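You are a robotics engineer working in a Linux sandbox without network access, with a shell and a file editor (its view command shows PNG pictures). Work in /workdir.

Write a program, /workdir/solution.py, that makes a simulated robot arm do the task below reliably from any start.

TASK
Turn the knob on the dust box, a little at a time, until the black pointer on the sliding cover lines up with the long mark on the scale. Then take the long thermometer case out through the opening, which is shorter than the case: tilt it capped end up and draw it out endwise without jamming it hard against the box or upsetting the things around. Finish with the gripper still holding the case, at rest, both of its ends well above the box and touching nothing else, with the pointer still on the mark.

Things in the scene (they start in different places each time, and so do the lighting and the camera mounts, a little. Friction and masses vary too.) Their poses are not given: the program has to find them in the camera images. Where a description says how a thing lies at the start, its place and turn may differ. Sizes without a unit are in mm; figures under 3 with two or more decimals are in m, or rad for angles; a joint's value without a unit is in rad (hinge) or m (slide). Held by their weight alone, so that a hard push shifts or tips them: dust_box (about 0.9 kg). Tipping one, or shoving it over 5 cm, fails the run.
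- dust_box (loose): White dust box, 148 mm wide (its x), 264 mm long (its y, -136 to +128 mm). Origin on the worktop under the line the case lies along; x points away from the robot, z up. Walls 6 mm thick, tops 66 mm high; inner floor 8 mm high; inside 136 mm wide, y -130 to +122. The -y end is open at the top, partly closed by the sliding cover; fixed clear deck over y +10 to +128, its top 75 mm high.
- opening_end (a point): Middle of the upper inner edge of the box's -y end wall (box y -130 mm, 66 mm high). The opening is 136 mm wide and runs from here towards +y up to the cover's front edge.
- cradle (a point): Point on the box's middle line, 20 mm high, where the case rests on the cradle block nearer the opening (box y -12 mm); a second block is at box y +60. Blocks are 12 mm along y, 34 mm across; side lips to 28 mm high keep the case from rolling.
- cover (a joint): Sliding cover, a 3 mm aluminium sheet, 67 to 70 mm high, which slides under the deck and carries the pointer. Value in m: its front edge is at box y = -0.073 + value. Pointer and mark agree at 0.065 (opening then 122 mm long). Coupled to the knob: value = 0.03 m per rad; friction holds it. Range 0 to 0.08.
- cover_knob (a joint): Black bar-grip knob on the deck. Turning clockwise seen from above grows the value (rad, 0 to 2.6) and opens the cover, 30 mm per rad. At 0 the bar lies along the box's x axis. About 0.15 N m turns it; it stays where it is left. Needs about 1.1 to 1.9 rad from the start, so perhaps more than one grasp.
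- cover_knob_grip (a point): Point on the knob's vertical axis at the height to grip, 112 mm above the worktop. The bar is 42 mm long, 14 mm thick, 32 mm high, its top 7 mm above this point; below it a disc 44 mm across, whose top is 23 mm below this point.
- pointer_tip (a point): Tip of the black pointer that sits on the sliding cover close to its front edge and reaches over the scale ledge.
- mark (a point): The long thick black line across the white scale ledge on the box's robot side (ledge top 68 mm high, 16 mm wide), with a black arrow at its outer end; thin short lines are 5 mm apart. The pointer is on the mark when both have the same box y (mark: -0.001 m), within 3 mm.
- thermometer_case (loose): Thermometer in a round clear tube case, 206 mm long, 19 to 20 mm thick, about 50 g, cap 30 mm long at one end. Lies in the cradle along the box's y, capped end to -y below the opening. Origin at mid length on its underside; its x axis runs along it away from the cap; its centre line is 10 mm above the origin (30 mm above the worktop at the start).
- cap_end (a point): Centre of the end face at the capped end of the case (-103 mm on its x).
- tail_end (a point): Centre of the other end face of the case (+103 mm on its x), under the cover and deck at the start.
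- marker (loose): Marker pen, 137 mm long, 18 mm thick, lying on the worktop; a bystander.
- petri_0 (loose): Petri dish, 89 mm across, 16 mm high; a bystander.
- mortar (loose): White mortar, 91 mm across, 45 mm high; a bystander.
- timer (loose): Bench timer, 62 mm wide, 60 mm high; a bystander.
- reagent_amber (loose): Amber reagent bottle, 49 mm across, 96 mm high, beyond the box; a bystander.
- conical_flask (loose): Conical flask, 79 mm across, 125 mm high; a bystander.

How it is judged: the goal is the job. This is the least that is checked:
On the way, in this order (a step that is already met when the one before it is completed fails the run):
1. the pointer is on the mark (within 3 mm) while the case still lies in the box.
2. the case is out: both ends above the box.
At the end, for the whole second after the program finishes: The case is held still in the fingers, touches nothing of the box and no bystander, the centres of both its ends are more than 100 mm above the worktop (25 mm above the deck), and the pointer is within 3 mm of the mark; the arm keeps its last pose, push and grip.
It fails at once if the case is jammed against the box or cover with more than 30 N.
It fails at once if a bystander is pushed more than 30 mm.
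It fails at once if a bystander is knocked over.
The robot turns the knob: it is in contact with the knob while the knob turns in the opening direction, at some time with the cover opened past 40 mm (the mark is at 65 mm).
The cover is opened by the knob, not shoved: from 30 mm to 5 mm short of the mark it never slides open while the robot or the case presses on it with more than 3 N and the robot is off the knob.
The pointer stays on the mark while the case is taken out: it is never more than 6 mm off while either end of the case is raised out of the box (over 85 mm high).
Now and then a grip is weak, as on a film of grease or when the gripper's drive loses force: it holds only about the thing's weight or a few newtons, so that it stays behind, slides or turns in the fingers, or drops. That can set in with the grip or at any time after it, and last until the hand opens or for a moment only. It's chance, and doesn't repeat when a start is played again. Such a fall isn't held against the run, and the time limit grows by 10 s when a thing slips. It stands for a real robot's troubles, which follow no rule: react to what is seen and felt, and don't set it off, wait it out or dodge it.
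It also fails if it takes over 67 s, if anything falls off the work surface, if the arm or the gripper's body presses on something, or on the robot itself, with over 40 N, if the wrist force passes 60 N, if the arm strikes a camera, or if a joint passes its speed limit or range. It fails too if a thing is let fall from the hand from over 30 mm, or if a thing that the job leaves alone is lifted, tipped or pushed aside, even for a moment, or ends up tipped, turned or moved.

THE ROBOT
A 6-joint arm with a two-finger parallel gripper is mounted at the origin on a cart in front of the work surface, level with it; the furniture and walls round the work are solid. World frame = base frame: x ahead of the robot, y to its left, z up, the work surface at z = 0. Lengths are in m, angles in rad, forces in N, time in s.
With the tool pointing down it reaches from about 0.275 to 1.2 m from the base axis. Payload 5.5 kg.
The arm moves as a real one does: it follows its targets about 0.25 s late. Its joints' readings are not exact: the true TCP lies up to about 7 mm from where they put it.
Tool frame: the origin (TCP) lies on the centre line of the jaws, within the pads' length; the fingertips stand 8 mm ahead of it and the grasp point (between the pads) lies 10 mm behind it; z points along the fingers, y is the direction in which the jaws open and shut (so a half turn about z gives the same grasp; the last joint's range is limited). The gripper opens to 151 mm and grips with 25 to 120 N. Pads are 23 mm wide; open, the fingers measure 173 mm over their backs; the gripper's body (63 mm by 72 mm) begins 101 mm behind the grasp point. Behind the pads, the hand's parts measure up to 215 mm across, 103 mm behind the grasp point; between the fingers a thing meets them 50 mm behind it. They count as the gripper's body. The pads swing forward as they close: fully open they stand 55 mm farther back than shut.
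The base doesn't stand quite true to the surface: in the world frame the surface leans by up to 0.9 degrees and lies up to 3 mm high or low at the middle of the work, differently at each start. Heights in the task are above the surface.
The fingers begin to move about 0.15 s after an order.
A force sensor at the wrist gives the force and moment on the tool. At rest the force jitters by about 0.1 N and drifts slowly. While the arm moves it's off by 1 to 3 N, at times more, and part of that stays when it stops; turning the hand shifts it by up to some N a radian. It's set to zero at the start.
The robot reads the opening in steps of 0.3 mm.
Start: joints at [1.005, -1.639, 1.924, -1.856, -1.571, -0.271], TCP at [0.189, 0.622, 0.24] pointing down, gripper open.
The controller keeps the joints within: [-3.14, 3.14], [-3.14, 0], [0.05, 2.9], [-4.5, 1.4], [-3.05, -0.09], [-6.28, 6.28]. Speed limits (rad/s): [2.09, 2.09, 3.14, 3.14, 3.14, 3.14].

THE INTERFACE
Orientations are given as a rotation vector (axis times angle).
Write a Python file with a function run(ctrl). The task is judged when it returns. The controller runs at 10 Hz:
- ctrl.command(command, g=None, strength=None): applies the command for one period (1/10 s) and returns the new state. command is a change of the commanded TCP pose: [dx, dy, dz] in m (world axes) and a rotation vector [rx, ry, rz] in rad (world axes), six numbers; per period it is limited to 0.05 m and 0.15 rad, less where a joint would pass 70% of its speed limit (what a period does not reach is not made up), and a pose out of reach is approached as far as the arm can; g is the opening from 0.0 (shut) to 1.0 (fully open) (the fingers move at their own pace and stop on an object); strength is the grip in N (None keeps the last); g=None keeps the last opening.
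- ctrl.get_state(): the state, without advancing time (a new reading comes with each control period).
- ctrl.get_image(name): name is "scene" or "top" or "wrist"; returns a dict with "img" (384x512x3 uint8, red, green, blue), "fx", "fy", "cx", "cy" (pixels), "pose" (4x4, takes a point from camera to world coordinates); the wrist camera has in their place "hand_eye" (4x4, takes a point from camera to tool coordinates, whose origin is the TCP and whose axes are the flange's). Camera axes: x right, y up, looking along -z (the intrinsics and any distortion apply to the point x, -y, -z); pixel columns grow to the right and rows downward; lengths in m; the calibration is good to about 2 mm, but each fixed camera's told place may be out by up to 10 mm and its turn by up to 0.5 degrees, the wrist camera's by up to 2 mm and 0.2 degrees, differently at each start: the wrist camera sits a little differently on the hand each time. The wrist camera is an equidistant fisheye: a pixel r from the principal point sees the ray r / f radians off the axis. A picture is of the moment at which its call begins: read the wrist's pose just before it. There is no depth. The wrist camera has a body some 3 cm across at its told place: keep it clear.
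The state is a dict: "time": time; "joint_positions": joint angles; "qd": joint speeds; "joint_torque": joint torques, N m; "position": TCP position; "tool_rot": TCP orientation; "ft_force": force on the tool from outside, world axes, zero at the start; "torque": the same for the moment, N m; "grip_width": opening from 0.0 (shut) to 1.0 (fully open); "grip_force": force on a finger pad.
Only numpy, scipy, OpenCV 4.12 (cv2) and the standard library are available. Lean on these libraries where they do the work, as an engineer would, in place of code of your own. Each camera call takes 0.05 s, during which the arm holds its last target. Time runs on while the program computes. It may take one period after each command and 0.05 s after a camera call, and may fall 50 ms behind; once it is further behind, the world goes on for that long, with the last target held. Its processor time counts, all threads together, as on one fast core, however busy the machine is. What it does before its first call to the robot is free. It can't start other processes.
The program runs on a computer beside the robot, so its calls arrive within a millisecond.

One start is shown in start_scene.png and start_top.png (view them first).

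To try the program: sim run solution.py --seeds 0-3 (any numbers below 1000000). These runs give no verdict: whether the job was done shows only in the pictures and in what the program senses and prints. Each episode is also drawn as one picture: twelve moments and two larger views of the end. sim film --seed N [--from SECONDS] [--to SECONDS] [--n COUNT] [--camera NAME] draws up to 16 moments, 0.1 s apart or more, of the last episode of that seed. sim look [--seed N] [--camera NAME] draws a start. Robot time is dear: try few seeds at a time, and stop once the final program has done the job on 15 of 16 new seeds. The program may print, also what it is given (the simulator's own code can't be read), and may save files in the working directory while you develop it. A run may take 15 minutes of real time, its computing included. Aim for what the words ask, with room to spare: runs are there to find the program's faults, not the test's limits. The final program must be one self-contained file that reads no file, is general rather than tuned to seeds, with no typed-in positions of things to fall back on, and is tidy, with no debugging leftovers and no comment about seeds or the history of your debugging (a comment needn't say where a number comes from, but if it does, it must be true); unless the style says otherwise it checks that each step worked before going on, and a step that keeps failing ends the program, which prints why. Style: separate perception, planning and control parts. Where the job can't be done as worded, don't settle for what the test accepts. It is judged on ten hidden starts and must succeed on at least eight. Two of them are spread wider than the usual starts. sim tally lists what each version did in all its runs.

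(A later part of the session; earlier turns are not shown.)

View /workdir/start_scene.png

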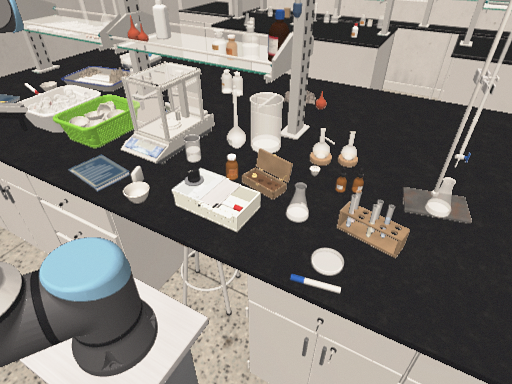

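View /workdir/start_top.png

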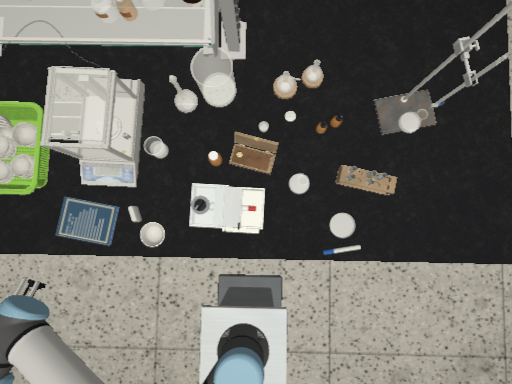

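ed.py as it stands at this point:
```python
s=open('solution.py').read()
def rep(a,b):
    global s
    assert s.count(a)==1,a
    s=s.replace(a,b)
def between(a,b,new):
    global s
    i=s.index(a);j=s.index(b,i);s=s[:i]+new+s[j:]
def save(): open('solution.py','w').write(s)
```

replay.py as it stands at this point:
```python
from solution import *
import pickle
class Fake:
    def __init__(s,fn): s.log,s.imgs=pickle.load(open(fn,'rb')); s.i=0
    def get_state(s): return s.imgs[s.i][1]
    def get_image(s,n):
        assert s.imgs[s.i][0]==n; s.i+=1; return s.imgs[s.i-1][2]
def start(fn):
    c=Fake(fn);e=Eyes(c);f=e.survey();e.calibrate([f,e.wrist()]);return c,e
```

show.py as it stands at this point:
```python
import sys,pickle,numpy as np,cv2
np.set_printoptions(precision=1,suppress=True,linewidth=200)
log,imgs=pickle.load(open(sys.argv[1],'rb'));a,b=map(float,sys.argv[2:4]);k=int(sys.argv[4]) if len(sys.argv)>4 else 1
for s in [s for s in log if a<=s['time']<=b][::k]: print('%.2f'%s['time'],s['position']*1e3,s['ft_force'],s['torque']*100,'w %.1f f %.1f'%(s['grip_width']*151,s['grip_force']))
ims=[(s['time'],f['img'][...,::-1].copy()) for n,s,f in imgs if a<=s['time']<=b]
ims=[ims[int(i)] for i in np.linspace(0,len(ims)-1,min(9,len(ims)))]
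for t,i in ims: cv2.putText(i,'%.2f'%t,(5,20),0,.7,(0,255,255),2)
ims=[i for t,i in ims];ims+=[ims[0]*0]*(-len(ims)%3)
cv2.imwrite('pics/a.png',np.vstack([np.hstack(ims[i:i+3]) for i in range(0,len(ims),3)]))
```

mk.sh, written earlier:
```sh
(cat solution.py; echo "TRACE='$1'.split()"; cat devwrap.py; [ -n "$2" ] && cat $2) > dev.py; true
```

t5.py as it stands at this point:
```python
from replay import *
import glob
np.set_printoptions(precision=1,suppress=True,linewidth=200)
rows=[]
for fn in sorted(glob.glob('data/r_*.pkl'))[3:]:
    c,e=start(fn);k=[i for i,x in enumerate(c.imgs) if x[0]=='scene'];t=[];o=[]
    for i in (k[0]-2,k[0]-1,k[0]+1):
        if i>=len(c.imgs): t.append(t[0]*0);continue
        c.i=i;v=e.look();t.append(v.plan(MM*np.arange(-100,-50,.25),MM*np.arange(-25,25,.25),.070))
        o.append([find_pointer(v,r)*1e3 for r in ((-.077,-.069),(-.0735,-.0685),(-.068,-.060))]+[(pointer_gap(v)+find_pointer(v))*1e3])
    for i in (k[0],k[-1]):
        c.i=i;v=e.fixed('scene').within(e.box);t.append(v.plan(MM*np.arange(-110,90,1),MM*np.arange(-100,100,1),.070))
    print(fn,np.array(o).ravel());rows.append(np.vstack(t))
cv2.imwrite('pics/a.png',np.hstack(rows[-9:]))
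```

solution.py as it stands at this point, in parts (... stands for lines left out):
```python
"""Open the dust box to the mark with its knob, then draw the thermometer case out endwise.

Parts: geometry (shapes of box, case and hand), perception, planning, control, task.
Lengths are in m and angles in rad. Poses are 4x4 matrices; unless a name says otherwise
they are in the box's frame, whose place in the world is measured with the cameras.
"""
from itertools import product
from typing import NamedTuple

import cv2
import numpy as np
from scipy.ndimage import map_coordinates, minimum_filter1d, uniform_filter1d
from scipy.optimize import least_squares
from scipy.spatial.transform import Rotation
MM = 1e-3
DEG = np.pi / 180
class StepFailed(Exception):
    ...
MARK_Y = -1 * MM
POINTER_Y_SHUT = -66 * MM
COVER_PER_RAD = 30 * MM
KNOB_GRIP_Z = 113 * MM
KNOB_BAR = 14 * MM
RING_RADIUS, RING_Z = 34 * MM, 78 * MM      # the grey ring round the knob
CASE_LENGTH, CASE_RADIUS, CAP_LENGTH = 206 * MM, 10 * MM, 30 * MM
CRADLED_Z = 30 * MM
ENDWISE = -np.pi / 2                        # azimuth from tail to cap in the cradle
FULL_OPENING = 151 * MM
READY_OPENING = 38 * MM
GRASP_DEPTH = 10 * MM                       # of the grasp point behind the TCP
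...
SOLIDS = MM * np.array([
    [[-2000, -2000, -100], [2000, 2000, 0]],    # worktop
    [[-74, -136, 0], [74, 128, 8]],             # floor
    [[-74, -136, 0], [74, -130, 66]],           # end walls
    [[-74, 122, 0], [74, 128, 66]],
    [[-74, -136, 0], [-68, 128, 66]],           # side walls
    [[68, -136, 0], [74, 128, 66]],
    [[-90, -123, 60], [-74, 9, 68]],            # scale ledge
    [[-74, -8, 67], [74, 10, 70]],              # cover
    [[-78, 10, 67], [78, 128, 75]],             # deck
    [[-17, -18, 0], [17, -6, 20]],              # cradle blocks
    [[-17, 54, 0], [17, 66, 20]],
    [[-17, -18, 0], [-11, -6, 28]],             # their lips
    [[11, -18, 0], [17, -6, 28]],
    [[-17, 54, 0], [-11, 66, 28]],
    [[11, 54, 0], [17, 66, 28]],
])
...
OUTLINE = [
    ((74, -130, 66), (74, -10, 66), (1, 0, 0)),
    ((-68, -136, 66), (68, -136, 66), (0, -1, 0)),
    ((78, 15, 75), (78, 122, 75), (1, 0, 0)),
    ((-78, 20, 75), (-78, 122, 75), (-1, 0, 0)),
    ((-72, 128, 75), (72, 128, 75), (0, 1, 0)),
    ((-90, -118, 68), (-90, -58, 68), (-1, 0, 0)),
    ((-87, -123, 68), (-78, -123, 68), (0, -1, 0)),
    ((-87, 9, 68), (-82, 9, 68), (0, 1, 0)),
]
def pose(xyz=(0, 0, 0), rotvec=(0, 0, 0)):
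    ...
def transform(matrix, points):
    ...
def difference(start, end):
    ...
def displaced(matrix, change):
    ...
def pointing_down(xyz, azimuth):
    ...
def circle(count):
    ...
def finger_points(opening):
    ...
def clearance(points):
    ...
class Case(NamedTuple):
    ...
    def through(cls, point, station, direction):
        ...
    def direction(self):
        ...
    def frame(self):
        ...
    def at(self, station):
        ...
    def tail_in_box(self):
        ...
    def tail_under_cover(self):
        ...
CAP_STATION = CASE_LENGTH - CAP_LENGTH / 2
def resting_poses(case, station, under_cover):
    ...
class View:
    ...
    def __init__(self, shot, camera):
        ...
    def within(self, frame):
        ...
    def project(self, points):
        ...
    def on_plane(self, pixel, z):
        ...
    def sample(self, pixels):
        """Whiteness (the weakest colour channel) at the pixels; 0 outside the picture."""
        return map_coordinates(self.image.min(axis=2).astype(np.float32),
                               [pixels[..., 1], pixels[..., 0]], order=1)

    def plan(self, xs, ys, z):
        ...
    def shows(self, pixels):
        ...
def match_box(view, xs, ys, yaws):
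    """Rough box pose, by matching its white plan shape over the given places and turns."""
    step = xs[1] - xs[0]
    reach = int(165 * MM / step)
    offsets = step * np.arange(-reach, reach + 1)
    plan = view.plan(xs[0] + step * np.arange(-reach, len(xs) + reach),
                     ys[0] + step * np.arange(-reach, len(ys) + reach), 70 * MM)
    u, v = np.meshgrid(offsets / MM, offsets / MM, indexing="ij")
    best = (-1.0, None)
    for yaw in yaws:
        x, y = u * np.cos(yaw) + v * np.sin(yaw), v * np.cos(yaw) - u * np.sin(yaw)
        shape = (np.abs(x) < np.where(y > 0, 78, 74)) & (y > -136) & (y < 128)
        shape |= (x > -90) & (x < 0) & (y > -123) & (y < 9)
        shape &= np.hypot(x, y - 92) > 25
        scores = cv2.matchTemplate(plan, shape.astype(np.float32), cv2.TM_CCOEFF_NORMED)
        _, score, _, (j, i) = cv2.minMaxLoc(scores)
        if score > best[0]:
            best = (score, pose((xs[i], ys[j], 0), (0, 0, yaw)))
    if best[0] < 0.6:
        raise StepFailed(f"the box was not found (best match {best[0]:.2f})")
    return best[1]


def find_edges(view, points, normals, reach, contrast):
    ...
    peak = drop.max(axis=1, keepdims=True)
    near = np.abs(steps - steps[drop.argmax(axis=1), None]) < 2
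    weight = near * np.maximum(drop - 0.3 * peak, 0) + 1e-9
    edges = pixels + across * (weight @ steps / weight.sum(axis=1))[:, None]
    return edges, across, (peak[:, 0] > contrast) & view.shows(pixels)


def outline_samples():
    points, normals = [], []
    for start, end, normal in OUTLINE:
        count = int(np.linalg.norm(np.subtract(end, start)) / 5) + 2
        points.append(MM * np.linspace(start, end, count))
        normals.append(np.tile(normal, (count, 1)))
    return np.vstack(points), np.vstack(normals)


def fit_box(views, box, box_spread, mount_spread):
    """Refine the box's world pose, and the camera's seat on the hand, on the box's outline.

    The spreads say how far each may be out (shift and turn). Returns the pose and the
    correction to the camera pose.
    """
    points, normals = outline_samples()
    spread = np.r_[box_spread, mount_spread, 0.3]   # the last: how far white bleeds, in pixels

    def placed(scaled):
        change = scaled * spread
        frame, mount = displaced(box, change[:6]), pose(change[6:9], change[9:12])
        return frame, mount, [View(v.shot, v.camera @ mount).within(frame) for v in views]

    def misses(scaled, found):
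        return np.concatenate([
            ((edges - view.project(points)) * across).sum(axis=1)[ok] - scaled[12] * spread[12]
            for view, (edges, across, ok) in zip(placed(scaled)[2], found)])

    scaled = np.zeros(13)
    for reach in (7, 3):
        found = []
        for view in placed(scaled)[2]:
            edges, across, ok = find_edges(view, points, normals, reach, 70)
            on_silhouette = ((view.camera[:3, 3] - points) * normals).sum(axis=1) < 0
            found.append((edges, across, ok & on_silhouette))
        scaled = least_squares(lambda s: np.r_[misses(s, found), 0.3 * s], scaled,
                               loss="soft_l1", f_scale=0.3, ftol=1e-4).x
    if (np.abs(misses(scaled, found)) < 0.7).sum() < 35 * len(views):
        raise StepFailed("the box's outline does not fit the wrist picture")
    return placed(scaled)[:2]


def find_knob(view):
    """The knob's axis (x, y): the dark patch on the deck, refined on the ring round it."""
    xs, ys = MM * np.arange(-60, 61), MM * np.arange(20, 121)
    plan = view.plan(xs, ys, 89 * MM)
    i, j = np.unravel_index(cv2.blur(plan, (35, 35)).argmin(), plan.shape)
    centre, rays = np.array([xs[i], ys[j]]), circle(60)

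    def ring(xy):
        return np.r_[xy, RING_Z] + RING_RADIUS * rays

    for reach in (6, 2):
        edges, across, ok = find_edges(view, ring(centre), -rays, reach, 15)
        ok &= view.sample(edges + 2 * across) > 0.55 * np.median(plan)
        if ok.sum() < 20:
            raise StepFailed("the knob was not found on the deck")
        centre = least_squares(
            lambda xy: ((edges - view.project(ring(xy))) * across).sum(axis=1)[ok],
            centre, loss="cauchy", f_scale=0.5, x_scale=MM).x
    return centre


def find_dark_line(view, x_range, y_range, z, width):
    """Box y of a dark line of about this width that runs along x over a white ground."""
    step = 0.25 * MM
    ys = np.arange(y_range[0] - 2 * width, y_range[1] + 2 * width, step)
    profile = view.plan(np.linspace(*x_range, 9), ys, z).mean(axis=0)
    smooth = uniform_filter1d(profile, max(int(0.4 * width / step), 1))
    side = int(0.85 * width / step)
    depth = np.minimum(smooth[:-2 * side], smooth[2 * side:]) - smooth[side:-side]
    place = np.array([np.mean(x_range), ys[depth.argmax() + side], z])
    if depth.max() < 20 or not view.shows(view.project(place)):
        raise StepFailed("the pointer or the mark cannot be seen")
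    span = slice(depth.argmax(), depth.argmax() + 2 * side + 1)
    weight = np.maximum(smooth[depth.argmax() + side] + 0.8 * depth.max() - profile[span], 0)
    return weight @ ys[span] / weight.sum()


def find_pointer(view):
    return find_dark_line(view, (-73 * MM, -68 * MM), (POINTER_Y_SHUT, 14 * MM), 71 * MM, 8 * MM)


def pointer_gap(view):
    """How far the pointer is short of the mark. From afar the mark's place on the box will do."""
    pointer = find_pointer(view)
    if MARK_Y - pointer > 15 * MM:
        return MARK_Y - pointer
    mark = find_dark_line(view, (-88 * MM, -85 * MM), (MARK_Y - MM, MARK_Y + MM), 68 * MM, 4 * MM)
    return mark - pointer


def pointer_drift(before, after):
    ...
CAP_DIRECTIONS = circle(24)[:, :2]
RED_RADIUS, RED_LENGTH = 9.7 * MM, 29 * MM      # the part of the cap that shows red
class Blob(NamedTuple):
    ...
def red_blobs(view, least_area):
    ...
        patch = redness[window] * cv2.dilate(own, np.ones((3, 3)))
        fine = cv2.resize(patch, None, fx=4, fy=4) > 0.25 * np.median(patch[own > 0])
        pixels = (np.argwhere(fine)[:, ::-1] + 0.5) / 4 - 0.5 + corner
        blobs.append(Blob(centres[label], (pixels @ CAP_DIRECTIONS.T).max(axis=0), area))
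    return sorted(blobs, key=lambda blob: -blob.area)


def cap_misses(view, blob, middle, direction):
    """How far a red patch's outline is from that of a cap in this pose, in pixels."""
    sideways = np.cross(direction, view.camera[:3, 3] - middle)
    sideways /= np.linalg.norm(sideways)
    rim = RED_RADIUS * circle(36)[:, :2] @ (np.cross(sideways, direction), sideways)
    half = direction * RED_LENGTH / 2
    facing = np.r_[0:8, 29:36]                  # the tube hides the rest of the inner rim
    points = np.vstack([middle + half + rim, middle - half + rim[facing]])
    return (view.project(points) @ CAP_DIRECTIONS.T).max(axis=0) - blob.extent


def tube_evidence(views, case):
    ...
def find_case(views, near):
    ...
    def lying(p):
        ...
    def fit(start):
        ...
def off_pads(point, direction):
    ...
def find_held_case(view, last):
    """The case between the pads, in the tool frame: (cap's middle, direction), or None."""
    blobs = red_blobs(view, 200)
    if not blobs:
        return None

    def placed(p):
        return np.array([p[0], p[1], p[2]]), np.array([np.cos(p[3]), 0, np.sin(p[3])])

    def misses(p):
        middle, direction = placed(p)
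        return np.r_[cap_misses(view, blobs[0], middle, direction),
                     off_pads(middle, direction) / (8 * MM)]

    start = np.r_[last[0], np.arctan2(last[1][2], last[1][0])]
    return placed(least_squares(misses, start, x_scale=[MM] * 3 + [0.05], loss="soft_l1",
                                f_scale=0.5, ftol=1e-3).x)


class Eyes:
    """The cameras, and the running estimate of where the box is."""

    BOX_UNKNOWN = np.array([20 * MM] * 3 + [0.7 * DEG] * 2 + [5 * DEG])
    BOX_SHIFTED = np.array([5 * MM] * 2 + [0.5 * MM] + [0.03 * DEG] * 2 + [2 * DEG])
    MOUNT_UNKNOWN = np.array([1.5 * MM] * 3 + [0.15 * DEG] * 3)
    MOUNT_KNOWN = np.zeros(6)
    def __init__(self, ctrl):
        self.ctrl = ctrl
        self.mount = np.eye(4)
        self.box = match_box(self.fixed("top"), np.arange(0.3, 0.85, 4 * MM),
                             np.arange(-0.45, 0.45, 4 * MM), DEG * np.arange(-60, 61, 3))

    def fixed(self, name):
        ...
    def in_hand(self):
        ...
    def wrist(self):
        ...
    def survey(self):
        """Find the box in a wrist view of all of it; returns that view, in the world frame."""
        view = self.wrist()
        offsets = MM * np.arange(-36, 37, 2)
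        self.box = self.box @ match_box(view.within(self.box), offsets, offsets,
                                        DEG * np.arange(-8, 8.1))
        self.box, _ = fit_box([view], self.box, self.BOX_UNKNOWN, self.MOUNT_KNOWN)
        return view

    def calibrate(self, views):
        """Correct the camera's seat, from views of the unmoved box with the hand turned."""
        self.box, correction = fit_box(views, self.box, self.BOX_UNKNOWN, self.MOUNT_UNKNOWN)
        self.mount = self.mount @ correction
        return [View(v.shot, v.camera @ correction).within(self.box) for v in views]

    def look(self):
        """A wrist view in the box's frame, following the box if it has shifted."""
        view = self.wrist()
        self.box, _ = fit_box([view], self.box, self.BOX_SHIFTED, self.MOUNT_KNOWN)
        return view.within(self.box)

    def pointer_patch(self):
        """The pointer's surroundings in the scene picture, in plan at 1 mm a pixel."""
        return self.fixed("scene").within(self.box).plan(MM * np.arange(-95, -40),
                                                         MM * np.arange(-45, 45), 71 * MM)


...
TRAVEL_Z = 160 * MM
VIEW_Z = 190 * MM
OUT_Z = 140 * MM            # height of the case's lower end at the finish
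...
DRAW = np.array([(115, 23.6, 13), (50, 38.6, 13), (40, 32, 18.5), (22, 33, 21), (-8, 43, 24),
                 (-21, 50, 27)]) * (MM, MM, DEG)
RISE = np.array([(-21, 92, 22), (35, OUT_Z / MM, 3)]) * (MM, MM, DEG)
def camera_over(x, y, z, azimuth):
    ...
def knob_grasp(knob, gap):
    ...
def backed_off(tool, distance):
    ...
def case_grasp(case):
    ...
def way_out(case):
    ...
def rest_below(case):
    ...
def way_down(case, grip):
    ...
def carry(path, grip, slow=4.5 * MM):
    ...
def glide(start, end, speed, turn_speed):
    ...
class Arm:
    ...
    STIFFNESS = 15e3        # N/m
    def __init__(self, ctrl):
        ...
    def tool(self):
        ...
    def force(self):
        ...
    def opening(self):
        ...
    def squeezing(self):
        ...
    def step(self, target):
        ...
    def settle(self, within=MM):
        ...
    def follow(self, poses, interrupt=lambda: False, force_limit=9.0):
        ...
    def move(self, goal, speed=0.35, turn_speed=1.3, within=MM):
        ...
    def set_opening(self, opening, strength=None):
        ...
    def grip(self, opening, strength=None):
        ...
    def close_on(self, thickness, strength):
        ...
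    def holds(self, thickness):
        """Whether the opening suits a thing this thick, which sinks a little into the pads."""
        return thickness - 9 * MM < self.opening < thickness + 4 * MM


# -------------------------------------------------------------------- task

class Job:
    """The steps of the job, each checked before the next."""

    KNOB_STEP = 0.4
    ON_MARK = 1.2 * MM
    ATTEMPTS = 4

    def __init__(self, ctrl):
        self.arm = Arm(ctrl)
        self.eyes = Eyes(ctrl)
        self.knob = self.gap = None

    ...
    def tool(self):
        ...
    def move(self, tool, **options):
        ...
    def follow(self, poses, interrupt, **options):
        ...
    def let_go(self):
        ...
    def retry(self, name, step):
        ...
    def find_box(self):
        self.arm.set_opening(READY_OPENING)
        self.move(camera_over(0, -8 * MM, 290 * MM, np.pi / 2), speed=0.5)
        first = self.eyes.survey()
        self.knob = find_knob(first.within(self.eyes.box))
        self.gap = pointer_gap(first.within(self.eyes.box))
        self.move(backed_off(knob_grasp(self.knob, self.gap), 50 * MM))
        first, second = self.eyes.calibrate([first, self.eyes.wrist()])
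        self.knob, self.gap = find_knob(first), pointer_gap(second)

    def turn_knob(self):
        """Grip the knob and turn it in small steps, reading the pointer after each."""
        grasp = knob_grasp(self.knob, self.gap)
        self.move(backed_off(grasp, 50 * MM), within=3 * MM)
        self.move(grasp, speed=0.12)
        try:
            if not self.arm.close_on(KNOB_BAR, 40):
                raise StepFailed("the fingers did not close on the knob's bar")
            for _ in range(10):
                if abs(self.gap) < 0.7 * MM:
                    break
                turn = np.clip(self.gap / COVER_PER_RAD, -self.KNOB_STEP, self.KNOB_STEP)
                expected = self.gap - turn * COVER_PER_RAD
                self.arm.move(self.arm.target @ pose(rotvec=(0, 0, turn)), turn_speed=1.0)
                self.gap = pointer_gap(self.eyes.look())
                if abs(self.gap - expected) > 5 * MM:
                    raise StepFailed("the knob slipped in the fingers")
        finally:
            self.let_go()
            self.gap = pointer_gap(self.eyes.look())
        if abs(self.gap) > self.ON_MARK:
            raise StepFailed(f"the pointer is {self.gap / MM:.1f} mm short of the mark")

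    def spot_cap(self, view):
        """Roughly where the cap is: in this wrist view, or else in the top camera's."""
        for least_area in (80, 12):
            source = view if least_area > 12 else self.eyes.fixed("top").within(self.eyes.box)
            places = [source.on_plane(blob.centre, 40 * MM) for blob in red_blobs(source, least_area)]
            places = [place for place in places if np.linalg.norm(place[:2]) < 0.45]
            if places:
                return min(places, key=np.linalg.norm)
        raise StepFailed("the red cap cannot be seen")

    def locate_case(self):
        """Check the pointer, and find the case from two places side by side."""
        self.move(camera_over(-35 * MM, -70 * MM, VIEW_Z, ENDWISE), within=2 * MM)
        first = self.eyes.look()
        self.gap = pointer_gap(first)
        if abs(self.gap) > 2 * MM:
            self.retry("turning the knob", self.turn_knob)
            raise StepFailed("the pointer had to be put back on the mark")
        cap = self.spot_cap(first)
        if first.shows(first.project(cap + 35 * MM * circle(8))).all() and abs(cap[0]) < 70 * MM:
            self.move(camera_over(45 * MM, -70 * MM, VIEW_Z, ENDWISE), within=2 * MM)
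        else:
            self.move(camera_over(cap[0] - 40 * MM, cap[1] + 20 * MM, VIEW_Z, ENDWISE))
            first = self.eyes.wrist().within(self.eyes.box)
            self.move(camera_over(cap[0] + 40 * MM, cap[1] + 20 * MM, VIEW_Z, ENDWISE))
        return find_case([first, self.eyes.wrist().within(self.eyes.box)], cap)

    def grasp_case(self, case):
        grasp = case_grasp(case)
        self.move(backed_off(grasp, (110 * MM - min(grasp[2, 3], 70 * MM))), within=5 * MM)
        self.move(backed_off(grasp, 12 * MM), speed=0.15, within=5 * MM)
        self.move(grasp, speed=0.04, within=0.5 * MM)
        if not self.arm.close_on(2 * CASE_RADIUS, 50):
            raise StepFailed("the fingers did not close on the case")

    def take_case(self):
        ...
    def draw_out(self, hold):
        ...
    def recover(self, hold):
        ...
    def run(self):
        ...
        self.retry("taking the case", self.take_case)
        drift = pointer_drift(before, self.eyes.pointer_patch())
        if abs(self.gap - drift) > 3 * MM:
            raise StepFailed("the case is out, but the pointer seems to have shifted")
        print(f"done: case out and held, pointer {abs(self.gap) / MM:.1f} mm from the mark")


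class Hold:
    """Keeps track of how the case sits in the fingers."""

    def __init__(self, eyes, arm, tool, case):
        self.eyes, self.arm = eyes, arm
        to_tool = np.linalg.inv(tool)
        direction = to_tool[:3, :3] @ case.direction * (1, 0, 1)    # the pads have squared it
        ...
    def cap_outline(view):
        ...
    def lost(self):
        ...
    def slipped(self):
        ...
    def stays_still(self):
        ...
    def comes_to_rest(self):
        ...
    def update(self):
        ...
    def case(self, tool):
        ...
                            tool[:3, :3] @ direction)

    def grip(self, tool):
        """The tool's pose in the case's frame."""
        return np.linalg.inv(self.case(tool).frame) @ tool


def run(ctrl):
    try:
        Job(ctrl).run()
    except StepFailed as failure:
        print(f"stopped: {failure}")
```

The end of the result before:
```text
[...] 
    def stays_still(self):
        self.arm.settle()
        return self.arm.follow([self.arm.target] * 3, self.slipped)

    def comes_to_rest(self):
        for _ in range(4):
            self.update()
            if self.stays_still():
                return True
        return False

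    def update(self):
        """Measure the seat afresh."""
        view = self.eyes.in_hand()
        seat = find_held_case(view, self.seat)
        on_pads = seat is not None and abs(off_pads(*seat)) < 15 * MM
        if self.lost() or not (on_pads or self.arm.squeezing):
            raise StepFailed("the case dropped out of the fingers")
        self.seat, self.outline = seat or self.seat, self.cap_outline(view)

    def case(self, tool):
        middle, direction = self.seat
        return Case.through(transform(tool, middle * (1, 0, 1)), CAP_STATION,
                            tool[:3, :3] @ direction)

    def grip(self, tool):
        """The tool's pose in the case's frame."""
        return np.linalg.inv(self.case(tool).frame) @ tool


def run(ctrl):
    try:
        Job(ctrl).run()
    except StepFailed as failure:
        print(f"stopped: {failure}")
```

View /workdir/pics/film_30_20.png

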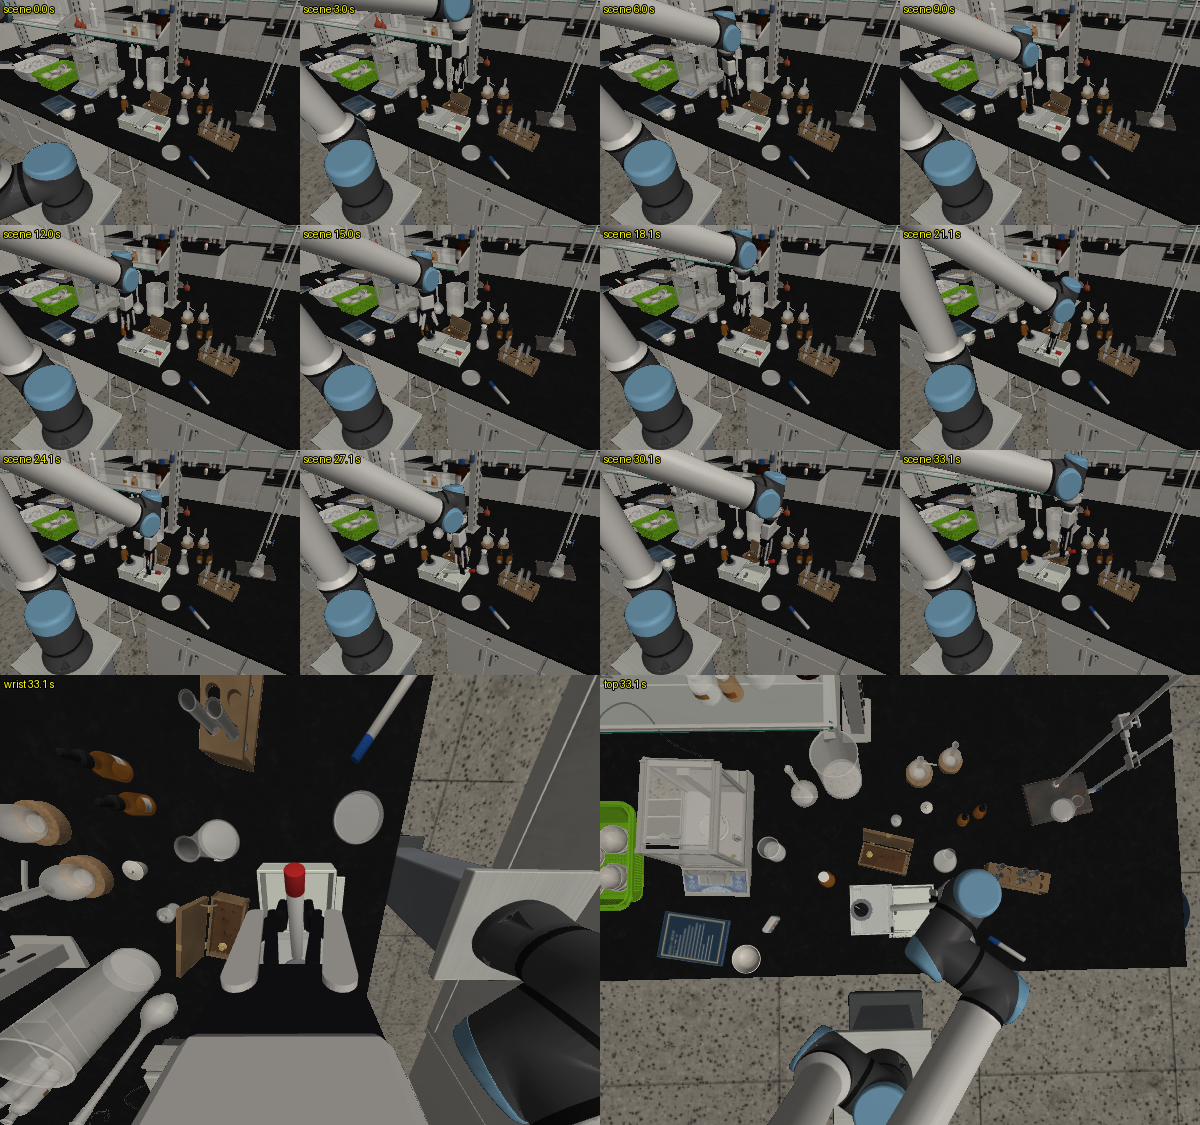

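```bash
cd /workdir; python3 - <<'E'
import ed
from ed import *
between("    def spot_cap","    def locate_case","")
rep("cap = self.spot_cap(first)","cap = self.eyes.spot_cap(first)")
rep('''    def pointer_patch(self):''','''    def spot_cap(self, view):
        """Roughly where the cap is: in this wrist view, or else in the top camera's."""
        places = red_places(view, 80) or red_places(self.fixed("top").within(self.box), 12)
        if not places:
            raise StepFailed("the red cap cannot be seen")
        return min(places, key=np.linalg.norm)

    def pointer_patch(self):''')
rep('''def cap_misses''','''def red_places(view, least_area):
    """Rough places of the red patches in and around the box."""
    places = [view.on_plane(blob.centre, 40 * MM) for blob in red_blobs(view, least_area)]
    return [place for place in places if np.linalg.norm(place[:2]) < 450 * MM]


def cap_misses''')
i=ed.s.index("class Hold:");j=ed.s.index("def run(ctrl):");hold=ed.s[i:j];ed.s=ed.s[:i]+ed.s[j:]
rep("class Job:",hold+"class Job:")
rep("backed_off(grasp, (110 * MM - min(grasp[2, 3], 70 * MM)))","backed_off(grasp, 110 * MM - min(grasp[2, 3], 70 * MM))")
rep("return np.array([p[0], p[1], p[2]]), np","return p[:3], np")
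rep('''Lengths are in m and angles in rad. Poses are 4x4 matrices; unless a name says otherwise
they are in the box's frame, whose place in the world is measured with the cameras.''','''Lengths are in m and angles in rad. Poses are 4x4 matrices, in the box's frame unless stated
otherwise; the box's place in the world is measured with the cameras. A station is a distance
along the case from its tail.''')
save()
E
awk 'length>100{print FILENAME": "FNR}' solution.py; python3 -m pyflakes solution.py 2>&1 | head -3
cat > t8.py <<'E'
import replay,glob,solution as S
from replay import *
src=open('solution.py').read()
src=src.replace('    if best[0] < 0.6:','    LOG("match",best[0])\n    if best[0] < 0.6:').replace('    if (np.abs(misses(scaled, found)) < 0.7)','    LOG("inl%d"%len(views),(np.abs(misses(scaled, found)) < 0.7).sum())\n    if (np.abs(misses(scaled, found)) < 0.7)').replace('        if ok.sum() < 20:','        LOG("ring",ok.sum())\n        if ok.sum() < 20:').replace('    if depth.max() < 20 or','    LOG("depth%d"%(width*1e3),depth.max())\n    if depth.max() < 20 or')
L={};G={'LOG':lambda k,v:L.setdefault(k,[]).append(v)};exec(src,G)
for fn in sorted(glob.glob('data/r_*.pkl'))[3:]:
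    c=Fake(fn);e=G['Eyes'](c);f=e.survey();a,b=e.calibrate([f,e.wrist()]);G['LOG']('knoby',G['find_knob'](a)[1]*1e3);G['LOG']('gap0',G['pointer_gap'](a)*1e3)
    k=[i for i,x in enumerate(c.imgs) if x[0]=='scene'][0]
    for i in [*range(3,k),k+1][:len(c.imgs)-4]:
        c.i=i;G['pointer_gap'](e.look())
for k,v in L.items(): print(k,len(v),np.round(np.percentile(v,[0,10,50,100]),2))
E
python3 t8.py
cat > inj2.py <<'E'
_cmd2=Rec.command
def _command2(s,c,g=None,strength=None):
    if strength==40 and not hasattr(s,'m'): s.m=0
    elif getattr(s,'m',None) is not None:
        s.m+=1
        if s.m==22: g=26/151; print('  knob inject',s.get_state()['time'])
    return _cmd2(s,c,g,strength)
Rec.command=_command2
E
cat inj.py inj2.py > inj3.py; echo '[[48,18.95,null],[50,18.9,null]]' > inj.json; rm -f data/lock*; bash mk.sh "pointer_gap find_case find_held_case" inj3.py; sim run dev.py --seeds 24-25
```

```text
match 46 [0.85 0.87 0.92 0.97]
inl1 174 [ 47.  51.  70. 150.]
inl2 23 [199.  209.4 226.  246. ]
ring 46 [39.  41.5 53.  60. ]
knoby 23 [91.9  92.02 92.2  92.49]
depth8 174 [ 71.74  89.52 118.38 158.9 ]
gap0 23 [36.   36.56 44.51 55.66]
depth4 106 [100.56 111.01 129.03 159.56]
seed 24: ran (54.27 s, 0.07 s of it while the program computed)
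  peaks (forces smoothed over 0.04 s; joint_speed as a share of its limit): {'wrist_N': 10.79, 'joint_speed': 0.57}
  printed:
    PLAN [48, 18.95, None]
      3.3 pointer_gap 40.82
      6.7 pointer_gap 41.0
      10.4 pointer_gap 29.25
      knob inject 10.4667
      11.6 pointer_gap 26.08
      12.9 pointer_gap 22.99
    turning the knob: the knob slipped in the fingers
      17.0 pointer_gap 2.29
      18.4 pointer_gap -2.62
    turning the knob: the knob slipped in the fingers
      22.5 pointer_gap 2.43
      23.4 pointer_gap 0.72
      24.0 pointer_gap 0.17
      25.4 pointer_gap 0.24
      26.9 pointer_gap 0.07
      27.9 find_case Case [  0.  104.4  30.  -90.    0. ]
      inject at 39.1167
      40.3 find_held_case [ 36.75   0.56 -29.51] | [ 798.72    0.   -601.7 ]
      40.8 find_held_case [ 36.77   0.56 -29.52] | [ 800.31    0.   -599.59]
    the case slipped or touched something; its tail is 84 mm high
      40.8 find_held_case [ 36.76   0.57 -29.39] | [ 801.31    0.   -598.25]
    taking the case: the case was laid down to be gripped afresh
      45.3 pointer_gap 0.16
      47.6 find_case Case [ -3.4  19.9  85.6 -89.   -3.5]
    done: case out and held, pointer 0.2 mm from the mark
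    data/r_188433.pkl
seed 25: ran (50.6 s)
  peaks (forces smoothed over 0.04 s; joint_speed as a share of its limit): {'wrist_N': 8.09, 'joint_speed': 0.54}
  printed:
    PLAN [50, 18.9, None]
      3.3 pointer_gap 53.92
      6.2 pointer_gap 53.73
      10.0 pointer_gap 42.29
      knob inject 10.0
      11.2 pointer_gap 42.08
      12.5 pointer_gap 42.14
    turning the knob: the knob slipped in the fingers
      16.9 pointer_gap 30.64
      18.2 pointer_gap 18.52
      19.4 pointer_gap 6.31
      20.5 pointer_gap -0.09
      21.9 pointer_gap -0.22
      23.2 pointer_gap 0.07
      24.3 find_case Case [  0.   98.9  30.  -90.    0. ]
      inject at 35.7
      36.5 find_held_case [ 41.38   0.93 -35.15] | [ 787.57    0.   -616.22]
      37.0 find_held_case [ 41.4    0.94 -35.2 ] | [ 787.18    0.   -616.72]
    the case slipped or touched something; its tail is 84 mm high
      37.0 find_held_case [ 41.39   0.93 -35.17] | [ 787.36    0.   -616.49]
    taking the case: the case was laid down to be gripped afresh
      41.5 pointer_gap 0.08
      43.9 find_case Case [ -2.5  19.6  85.6 -89.2  -3.5]
    done: case out and held, pointer 0.1 mm from the mark
    data/r_188448.pkl
seed 24 drawn, picture: /workdir/pics/film_32_24.png
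seed 25 drawn, picture: /workdir/pics/film_32_25.png
2 run
```

```bash
cd /workdir; python3 show.py data/r_188433.pkl 11 25.5 2 | head -62
```

View /workdir/pics/a.png

```text
11.07 [484.8  32.6 106.8] [-0.5  0.7  0.2] [-2.7  3.  -0.6] w 26.0 f 0.0
11.27 [484.8  32.6 106.9] [-0.5 -0.1 -0.2] [-2.2  1.6  0.5] w 26.0 f 0.0
11.47 [484.8  32.6 106.9] [-0.3 -0.2  0.2] [-2.8  1.2  0. ] w 26.0 f 0.0
11.72 [484.8  32.7 106.9] [0.  0.1 0.3] [-2.1  1.8  0.1] w 26.0 f 0.0
11.92 [484.8  32.7 106.9] [0.1 0.  0.3] [-1.5  2.2 -0.4] w 38.0 f 0.0
12.12 [484.8  32.7 106.8] [0.1 0.  0.2] [-2.7  2.  -0.5] w 38.0 f 0.0
12.32 [484.7  32.7 109.1] [ 0.1  0.5 -0.3] [-2.8  3.1 -0.3] w 38.0 f 0.0
12.52 [484.7  32.6 126.1] [ 0.7  0.4 -1.5] [-3.8  1.9 -1. ] w 38.0 f 0.0
12.72 [484.9  32.4 149.7] [-0.5 -0.1  0.8] [-4.6  2.1 -0.3] w 38.0 f 0.0
12.97 [484.5  32.4 161.3] [-0.4  0.6 -0.1] [-2.3  1.8  1. ] w 38.0 f 0.0
13.17 [484.2  31.2 161.7] [0.1 0.3 0.1] [-1.7  1.8  0.8] w 38.0 f 0.0
13.37 [483.9  28.7 158.9] [ 0.3  0.2 -0.7] [-5.1  2.8  0.6] w 38.0 f 0.0
13.57 [483.7  27.4 157.3] [-0.5 -0.  -0.8] [-5.1  1.9  1.5] w 38.0 f 0.0
13.77 [483.7  27.  156.9] [-0.2 -0.1  0.1] [-4.2  2.4 -0. ] w 38.0 f 0.0
13.97 [483.9  26.9 153.5] [-0.8  0.4  1.1] [-2.2  2.7  0.1] w 38.0 f 0.0
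14.17 [484.   27.  142.1] [0.8 0.3 1.1] [-3.3  2.9 -0.3] w 38.0 f 0.0
14.37 [484.1  27.  126.1] [0.7 0.3 0.8] [-2.1  2.8  1. ] w 38.0 f 0.0
14.57 [484.1  27.1 113.3] [ 0.  -0.3 -0.7] [-3.9  2.6  0.2] w 38.0 f 0.0
14.77 [484.1  27.1 108.4] [-0.2  0.3 -0.3] [-4.4  2.3 -0.1] w 38.0 f 0.0
14.97 [484.2  27.1 107.2] [0.2 0.2 0.1] [-3.3  1.2 -0.7] w 38.0 f 0.0
15.17 [484.5  27.1 107.1] [-4.  -1.7 15.4] [-44.7 180.   20.3] w 15.9 f 18.2
15.37 [484.7  26.9 107.5] [-1.6  0.3  9. ] [-6.5 68.   7.5] w 12.3 f 39.0
15.57 [484.7  26.9 107.5] [-1.6  0.4  8.8] [-8.4 62.3  8. ] w 12.3 f 39.0
15.77 [484.6  26.9 107.6] [ 2.8 -0.8  1.3] [ -57.  -105.     5.9] w 12.0 f 38.7
15.97 [484.4  27.  107.6] [ 2.3 -1.3 -0.2] [-59.4 -91.9  12.4] w 12.0 f 39.0
16.17 [484.2  27.  107.6] [-0.9 -1.9  1.6] [-54.2  12.1  16.9] w 12.0 f 39.4
16.37 [484.2  27.  107.6] [-0.8  0.4  1.7] [-20.5  32.6  16.9] w 12.0 f 39.5
16.57 [484.2  27.1 107.6] [-1.6 -0.6  3.6] [ 0.7 42.4 14.8] w 12.0 f 39.6
16.77 [484.1  27.1 107.6] [-1.5  0.1  3.3] [ 8.5 46.1 16.6] w 12.0 f 39.6
16.97 [484.1  27.1 107.6] [-1.3  0.5  3.1] [10.  47.  16.2] w 12.0 f 39.6
17.22 [484.   27.2 107.4] [0.1 0.3 0.2] [-2.4  3.7 -0.4] w 18.4 f 0.0
17.42 [484.1  27.1 107.5] [-0.1  0.  -0. ] [-2.6  2.  -0.4] w 38.0 f 0.0
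17.62 [484.   27.2 107.4] [-0.   0.2 -0.1] [-3.5  2.8 -0.2] w 38.0 f 0.0
17.82 [483.9  27.2 109.7] [ 0.   0.3 -0.8] [-3.8  1.8 -0.9] w 38.0 f 0.0
18.02 [483.9  27.  126.6] [-0.6  0.4 -0.5] [-4.5  1.7 -0.1] w 38.0 f 0.0
18.22 [484.1  26.8 150. ] [-0.4  1.  -0.1] [-6.   2.6  0.7] w 38.0 f 0.0
18.47 [483.7  26.9 161.6] [0.1 0.  0.2] [-3.   3.   0.3] w 38.0 f 0.0
18.67 [483.6  26.4 162.8] [0.2 0.5 0.5] [-3.   1.8 -0.7] w 38.0 f 0.0
18.87 [483.6  24.6 161.3] [0.4 0.1 0.7] [-1.5  2.   0.1] w 38.0 f 0.0
19.07 [483.6  22.4 159. ] [-0.6  0.4 -0.7] [-4.1  2.5 -0. ] w 38.0 f 0.0
19.27 [483.7  21.1 157.5] [ 0.6 -0.3 -0.4] [-4.8  2.4 -1. ] w 38.0 f 0.0
19.47 [483.7  20.7 157.1] [-0.2  0.2  0.2] [-3.7  2.5  0.9] w 38.0 f 0.0
19.67 [483.8  20.6 156.2] [0.6 0.3 0.5] [-3.4  2.  -0.8] w 38.0 f 0.0
19.87 [483.9  20.6 148.8] [-1.1  0.3  0.7] [-4.6  2.3 -0. ] w 38.0 f 0.0
20.07 [484.1  20.6 134.3] [ 1.  -0.5 -0. ] [-3.9  3.   0. ] w 38.0 f 0.0
20.27 [484.1  20.7 118.9] [0.2 0.2 0.2] [-3.1  1.6 -0.3] w 38.0 f 0.0
20.47 [484.1  20.8 110.2] [-0.2 -0.  -0.5] [-3.8  2.3 -0.1] w 38.0 f 0.0
20.67 [484.2  20.8 107.7] [ 0.2 -0.  -0.1] [-4.1  2.2 -0.1] w 38.0 f 0.0
20.87 [484.2  20.8 107.1] [ 0.1 -0.1 -0.3] [-4.5  3.  -0.4] w 31.6 f 0.0
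21.07 [484.8  20.5 107.6] [-0.1 -0.4  7.3] [-23.1  -0.9  11.9] w 13.1 f 37.8
21.27 [484.8  20.5 107.6] [-0.4 -0.5  7.5] [-20.6   9.9  11.9] w 13.1 f 37.9
21.47 [484.8  20.5 107.7] [ 0.9 -0.6  5.1] [-30.5 -41.5  11.2] w 13.1 f 37.6
21.67 [484.7  20.6 107.8] [ 2.5 -1.3  1.3] [ -49.6 -100.2    8.1] w 13.1 f 37.7
21.87 [484.5  20.5 107.8] [ 0.2 -2.5  3.1] [-101.1  -17.5    5.3] w 12.3 f 38.4
22.07 [484.5  20.4 107.9] [ 0.9 -3.6  3.5] [-130.4  -21.    -6.7] w 12.0 f 39.0
22.27 [484.6  20.4 107.9] [ 0.6 -1.8  3.7] [-100.5  -17.9  -18.1] w 12.0 f 39.0
22.47 [484.5  20.4 107.9] [ 0.1 -2.3  3.8] [-120.3    1.7   -8.3] w 12.0 f 39.2
22.72 [484.5  20.4 107.9] [-0.4 -2.   4.7] [-111.6   26.7    7. ] w 12.0 f 39.9
22.92 [484.4  20.6 107.8] [-1.8  0.4  6.6] [12.2 77.3 19.1] w 12.0 f 40.7
23.12 [484.4  20.7 107.9] [-1.6  1.6  7. ] [49.2 73.5 19.3] w 12.0 f 40.8
23.32 [484.4  20.8 107.8] [-1.6  1.8  6.8] [57.7 70.8 19.2] w 12.0 f 40.8
23.57 [484.4  20.8 107.8] [-1.9  2.3  6.9] [66.8 66.1 19.9] w 12.0 f 40.8
```

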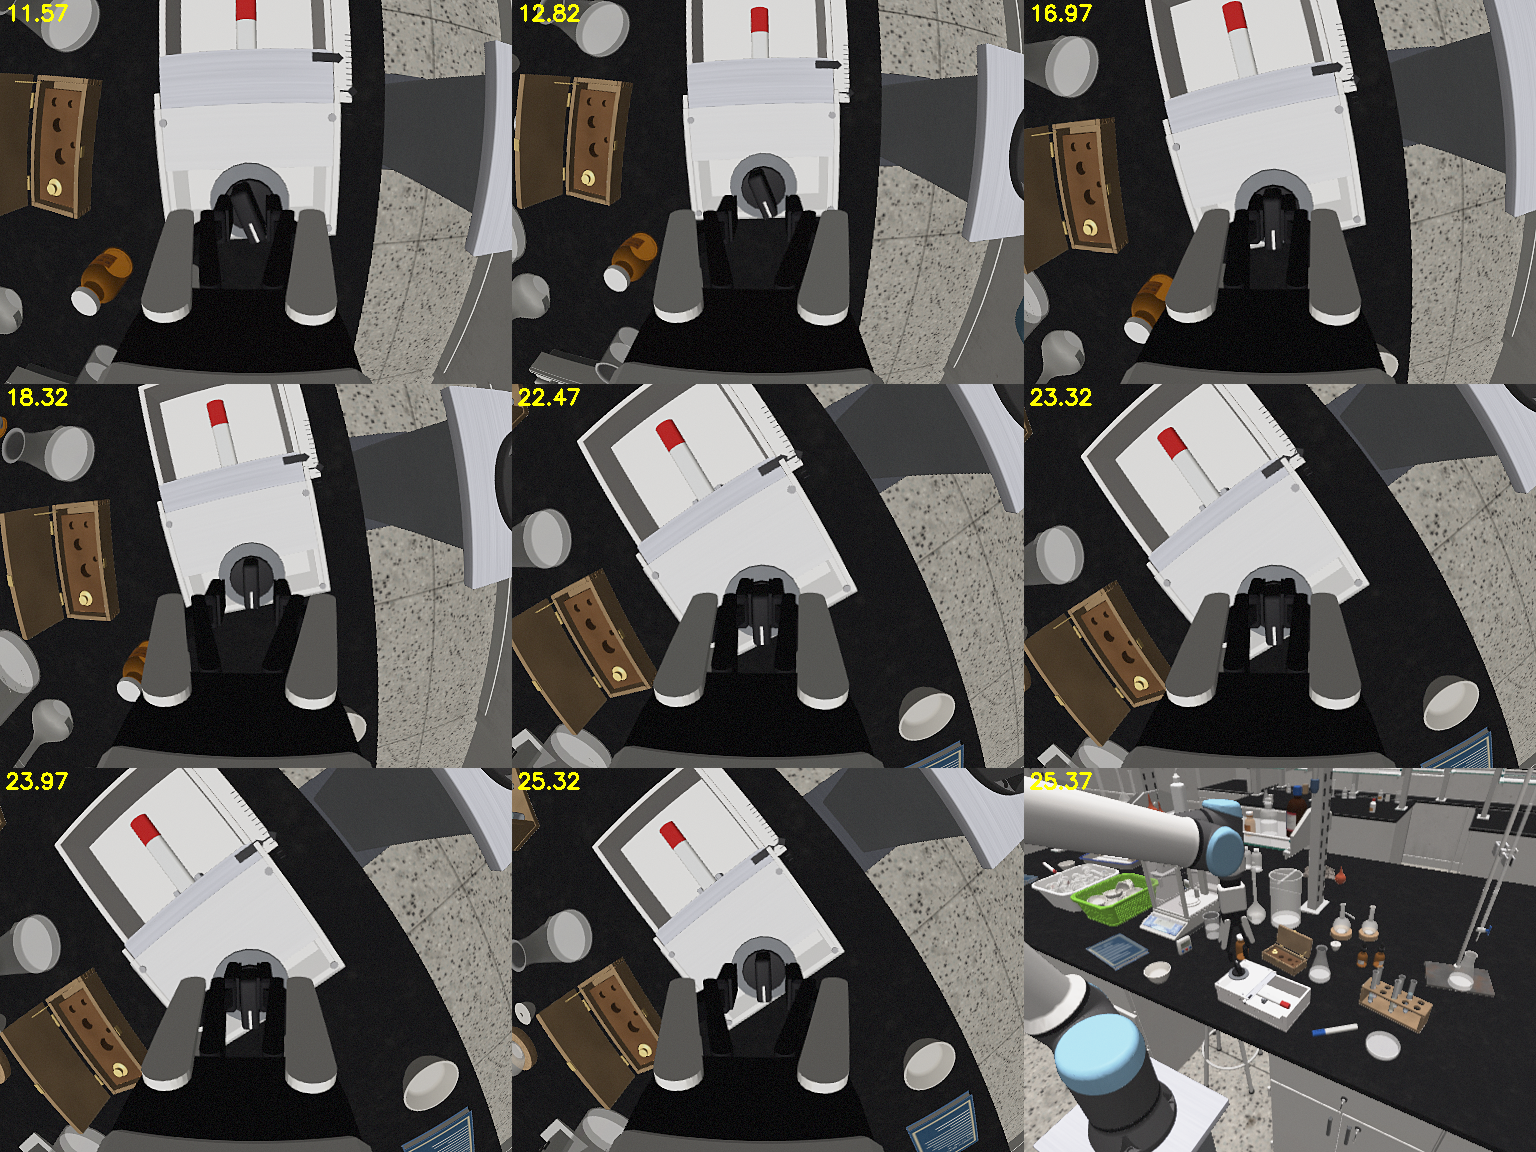

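```bash
cd /workdir; python3 - <<'E'
from ed import *
rep('''at the pixels; 0 outside the picture."""''','''at the pixels."""''')
rep("[pixels[..., 1], pixels[..., 0]], order=1)",'[pixels[..., 1], pixels[..., 0]], order=1, mode="nearest")')
between("def outline_samples","    spread = np.r_",'''def ring_points(knob, count):
    return np.r_[knob, RING_Z] + RING_RADIUS * circle(count)


def outline_samples(knob):
    """Points on the box's edges, their normals from white to dark, and which are on the ring."""
    points, normals = [], []
    for start, end, normal in OUTLINE:
        count = int(np.linalg.norm(np.subtract(end, start)) / 5) + 2
        points += list(MM * np.linspace(start, end, count))
        normals += [normal] * count
    straight = len(points)
    if knob is not None:
        points += list(ring_points(knob, 60))
        normals += list(-circle(60))
    return np.array(points), np.array(normals), np.arange(len(points)) >= straight


def fit_box(views, box, box_spread, mount_spread, knob=None):
    """Refine the box's world pose, and the camera's seat on the hand, on the box's outline.

    The spreads say how far each may be out (shift and turn). The knob's ring, if its place is
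    given, stands in for ends of the box that are out of view. Returns the pose and the
    correction to the camera pose.
    """
    points, normals, on_ring = outline_samples(knob)
''')
rep("find_edges(view, points, normals, reach, 70)","find_edges(view, points, normals, reach, np.where(on_ring, 15, 70))")
rep("ok & on_silhouette))","ok & (on_silhouette | on_ring)))")
rep("    for reach in (7, 3):","    for reach in (5, 2):")
between("    centre, rays = np.array","        ok &= view",'''    centre = np.array([xs[i], ys[j]])
    for reach in (6, 2):
        edges, across, ok = find_edges(view, ring_points(centre, 60), -circle(60), reach, 15)
''')
rep("view.project(ring(xy))","view.project(ring_points(xy, 60))")
rep("        self.mount = np.eye(4)\n","        self.mount = np.eye(4)\n        self.knob = None\n")
rep('''"""The cameras, and the running estimate of where the box is."""''','''"""The cameras, and the running estimate of where the box and its knob are."""''')
rep('''        self.box, _ = fit_box([view], self.box, self.BOX_UNKNOWN, self.MOUNT_KNOWN)
''','''        self.box, _ = fit_box([view], self.box, self.BOX_UNKNOWN, self.MOUNT_KNOWN)
        self.knob = find_knob(view.within(self.box))
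''')
rep("Find the box in a wrist view of all of it; returns that view, in the world frame.","Find box and knob in a wrist view of the whole box; returns it, in the world frame.")
rep("self.BOX_UNKNOWN, self.MOUNT_UNKNOWN)","self.BOX_UNKNOWN, self.MOUNT_UNKNOWN,\n                                       self.knob)")
rep('''        return [View(v.shot, v.camera @ correction).within(self.box) for v in views]
''','')
rep("self.BOX_SHIFTED, self.MOUNT_KNOWN)","self.BOX_SHIFTED, self.MOUNT_KNOWN, self.knob)")
between("        self.knob = find_knob(first.within","    def turn_knob",'''        self.gap = pointer_gap(first.within(self.eyes.box))
        self.move(backed_off(knob_grasp(self.eyes.knob, self.gap), 50 * MM))
        self.eyes.calibrate([first, self.eyes.wrist()])

''')
rep("grasp = knob_grasp(self.knob, self.gap)","grasp = knob_grasp(self.eyes.knob, self.gap)")
rep("        self.knob = self.gap = None\n","        self.gap = None                         # how far the pointer is short of the mark\n")
save()
E
awk 'length>100{print FILENAME": "FNR}' solution.py
cat > t9.py <<'E'
from replay import *
import glob
np.set_printoptions(precision=1,suppress=True,linewidth=220)
for fn in sorted(glob.glob('data/r_*.pkl'))[3:]:
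    c,e=start(fn);b=e.box.copy();k=[i for i,x in enumerate(c.imgs) if x[0]=='scene'][0];o=[]
    for i in [*range(3,k),k+1][:len(c.imgs)-4]:
        c.i=i;v=e.look();g=pointer_gap(v);o.append([*(np.linalg.inv(b)@e.box)[:2,3],g,g+find_pointer(v)])
    o=np.array(o)*1e3;print(fn[7:13],'dy',o[:,1],'gap',o[:,2],'mark',o[:,3].min().round(1),o[:,3].max().round(1))
E
python3 t9.py
```

```text
167746 dy [-0.   0.2  0.3  0.3  0.3  0.3  0.3 -0.1] gap [32.8 20.9  8.7  0.1 -1.  -0.7 -0.6 -0.4] mark -1.2 -1.0
169524 dy [0.  0.2 0.3 0.3 0.2 0.1] gap [29.1 17.1  5.2 -0.6 -0.5 -0.5] mark -1.0 -0.5
169663 dy [0.1 0.1 0.1 0.2 0.3 0.3 0.3 0.3 0.1] gap [43.5 31.6 19.5  7.5  0.1 -1.3 -0.6 -0.4 -0.1] mark -1.1 -0.8
169796 dy [ 0.1  0.1  0.2  0.   0.1  0.1 -0.  -0.2] gap [39.2 27.1 15.1  2.8 -1.1 -0.6 -0.6 -0.3] mark -1.3 -1.0
170307 dy [ 0.   0.1  0.1  0.2  0.2  0.2 -0.1] gap [26.5 14.3  2.3 -1.2 -0.7 -0.4 -0.4] mark -1.3 -1.0
170776 dy [0.1 0.3 0.3 0.3 0.4 0.1] gap [30.5 18.5  6.5 -0.1 -0.4 -0.3] mark -1.1 -0.8
170881 dy [0.2 0.1 0.3 0.5 0.4 0.5 0.2] gap [28.  15.9  3.9 -1.  -0.5 -0.6 -0.4] mark -1.1 -0.9
173786 dy [0.1 0.1 0.2 0.2 0.2 0.1] gap [24.6 12.5  0.5 -0.9 -0.6 -0.6] mark -1.1 -1.0
174846 dy [ 0.   0.2  0.4  0.4  0.4 -0.4] gap [35.7 23.7 11.5  0.1 -0.2  0.1] mark -1.1 -0.9
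175067 dy [-0.1 -0.1 -0.   0.1  0.1  0.2  0.3 -0.3] gap [42.5 30.5 18.4  6.3 -0.2 -0.9 -0.9 -0.5] mark -1.1 -0.7
175122 dy [ 0.   0.1  0.5  0.5  0.2  0.3 -0.2] gap [44.1 32.  20.2  8.1 -0.3 -0.3 -0.2] mark -1.0 -0.8
178561 dy [-0.1  0.2  0.2  0.2  0.5 -0.1] gap [34.9 23.  10.7  0.1 -0.1  0.2] mark -1.1 -0.7
178575 dy [-0.  -0.1  0.   0.   0.4 -0.4] gap [28.4 16.4  4.   0.3  0.2  0.3] mark -1.3 -0.8
178721 dy [ 0.   0.1  0.2  0.  -0.3] gap [24.6 12.6  0.5  0.4  0.7] mark -1.1 -0.9
178952 dy [ 0.1  0.2  0.2  0.1 -0.  -0.6] gap [34.8 22.9 10.4 -0.1 -0.   0. ] mark -1.3 -0.6
179938 dy [ 0.1  0.2  0.3  0.3  0.3 -0.3] gap [35.2 23.2 11.   0.  -0.1  0.2] mark -1.2 -0.7
181994 dy [-0.   0.   0.2  0.4  0.3  0.4 -0.3] gap [43.9 31.8 19.9  7.8 -0.1 -0.2 -0.1] mark -1.0 -0.9
182089 dy [ 0.2  0.  -0.2 -0.2 -0.2 -0.3 -0.7] gap [38.  26.  13.9  1.9  0.  -0.1 -0. ] mark -1.0 -0.9
182094 dy [ 0.2 -0.  -0.   0.   0.2 -0.4] gap [29.4 17.3  5.1 -0.   0.1 -0.1] mark -1.2 -0.9
185383 dy [-0.2 -0.   0.   0.2  0.4 -0.3] gap [29.6 17.6  6.  -0.2 -0.2 -0.2] mark -1.0 -0.4
185556 dy [ 0.  -0.   0.1  0.1 -0.4] gap [24.5 12.3  0.3  0.4  0.5] mark -1.1 -0.7
185656 dy [ 0.1  0.3  0.5  0.7  0.4  0.5 -0.1] gap [43.7 31.7 19.7  7.5 -0.   0.   0.2] mark -1.1 -0.7
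185693 dy [-0.  -0.1 -0.   0.  -0.  -0.4] gap [29.6 17.7  5.3  0.1 -0.   0.2] mark -1.4 -1.0
Traceback (most recent call last):
  File "/workdir/t9.py", line 7, in <module>
    c.i=i;v=e.look();g=pointer_gap(v);o.append([*(np.linalg.inv(b)@e.box)[:2,3],g,g+find_pointer(v)])
            ~~~~~~^^
  File "/workdir/solution.py", line 544, in look
    self.box, _ = fit_box([view], self.box, self.BOX_SHIFTED, self.MOUNT_KNOWN, self.knob)
                  ~~~~~~~^^^^^^^^^^^^^^^^^^^^^^^^^^^^^^^^^^^^^^^^^^^^^^^^^^^^^^^^^^^^^^^^^
  File "/workdir/solution.py", line 315, in fit_box
    raise StepFailed("the box's outline does not fit the wrist picture")
solution.StepFailed: the box's outline does not fit the wrist picture
```

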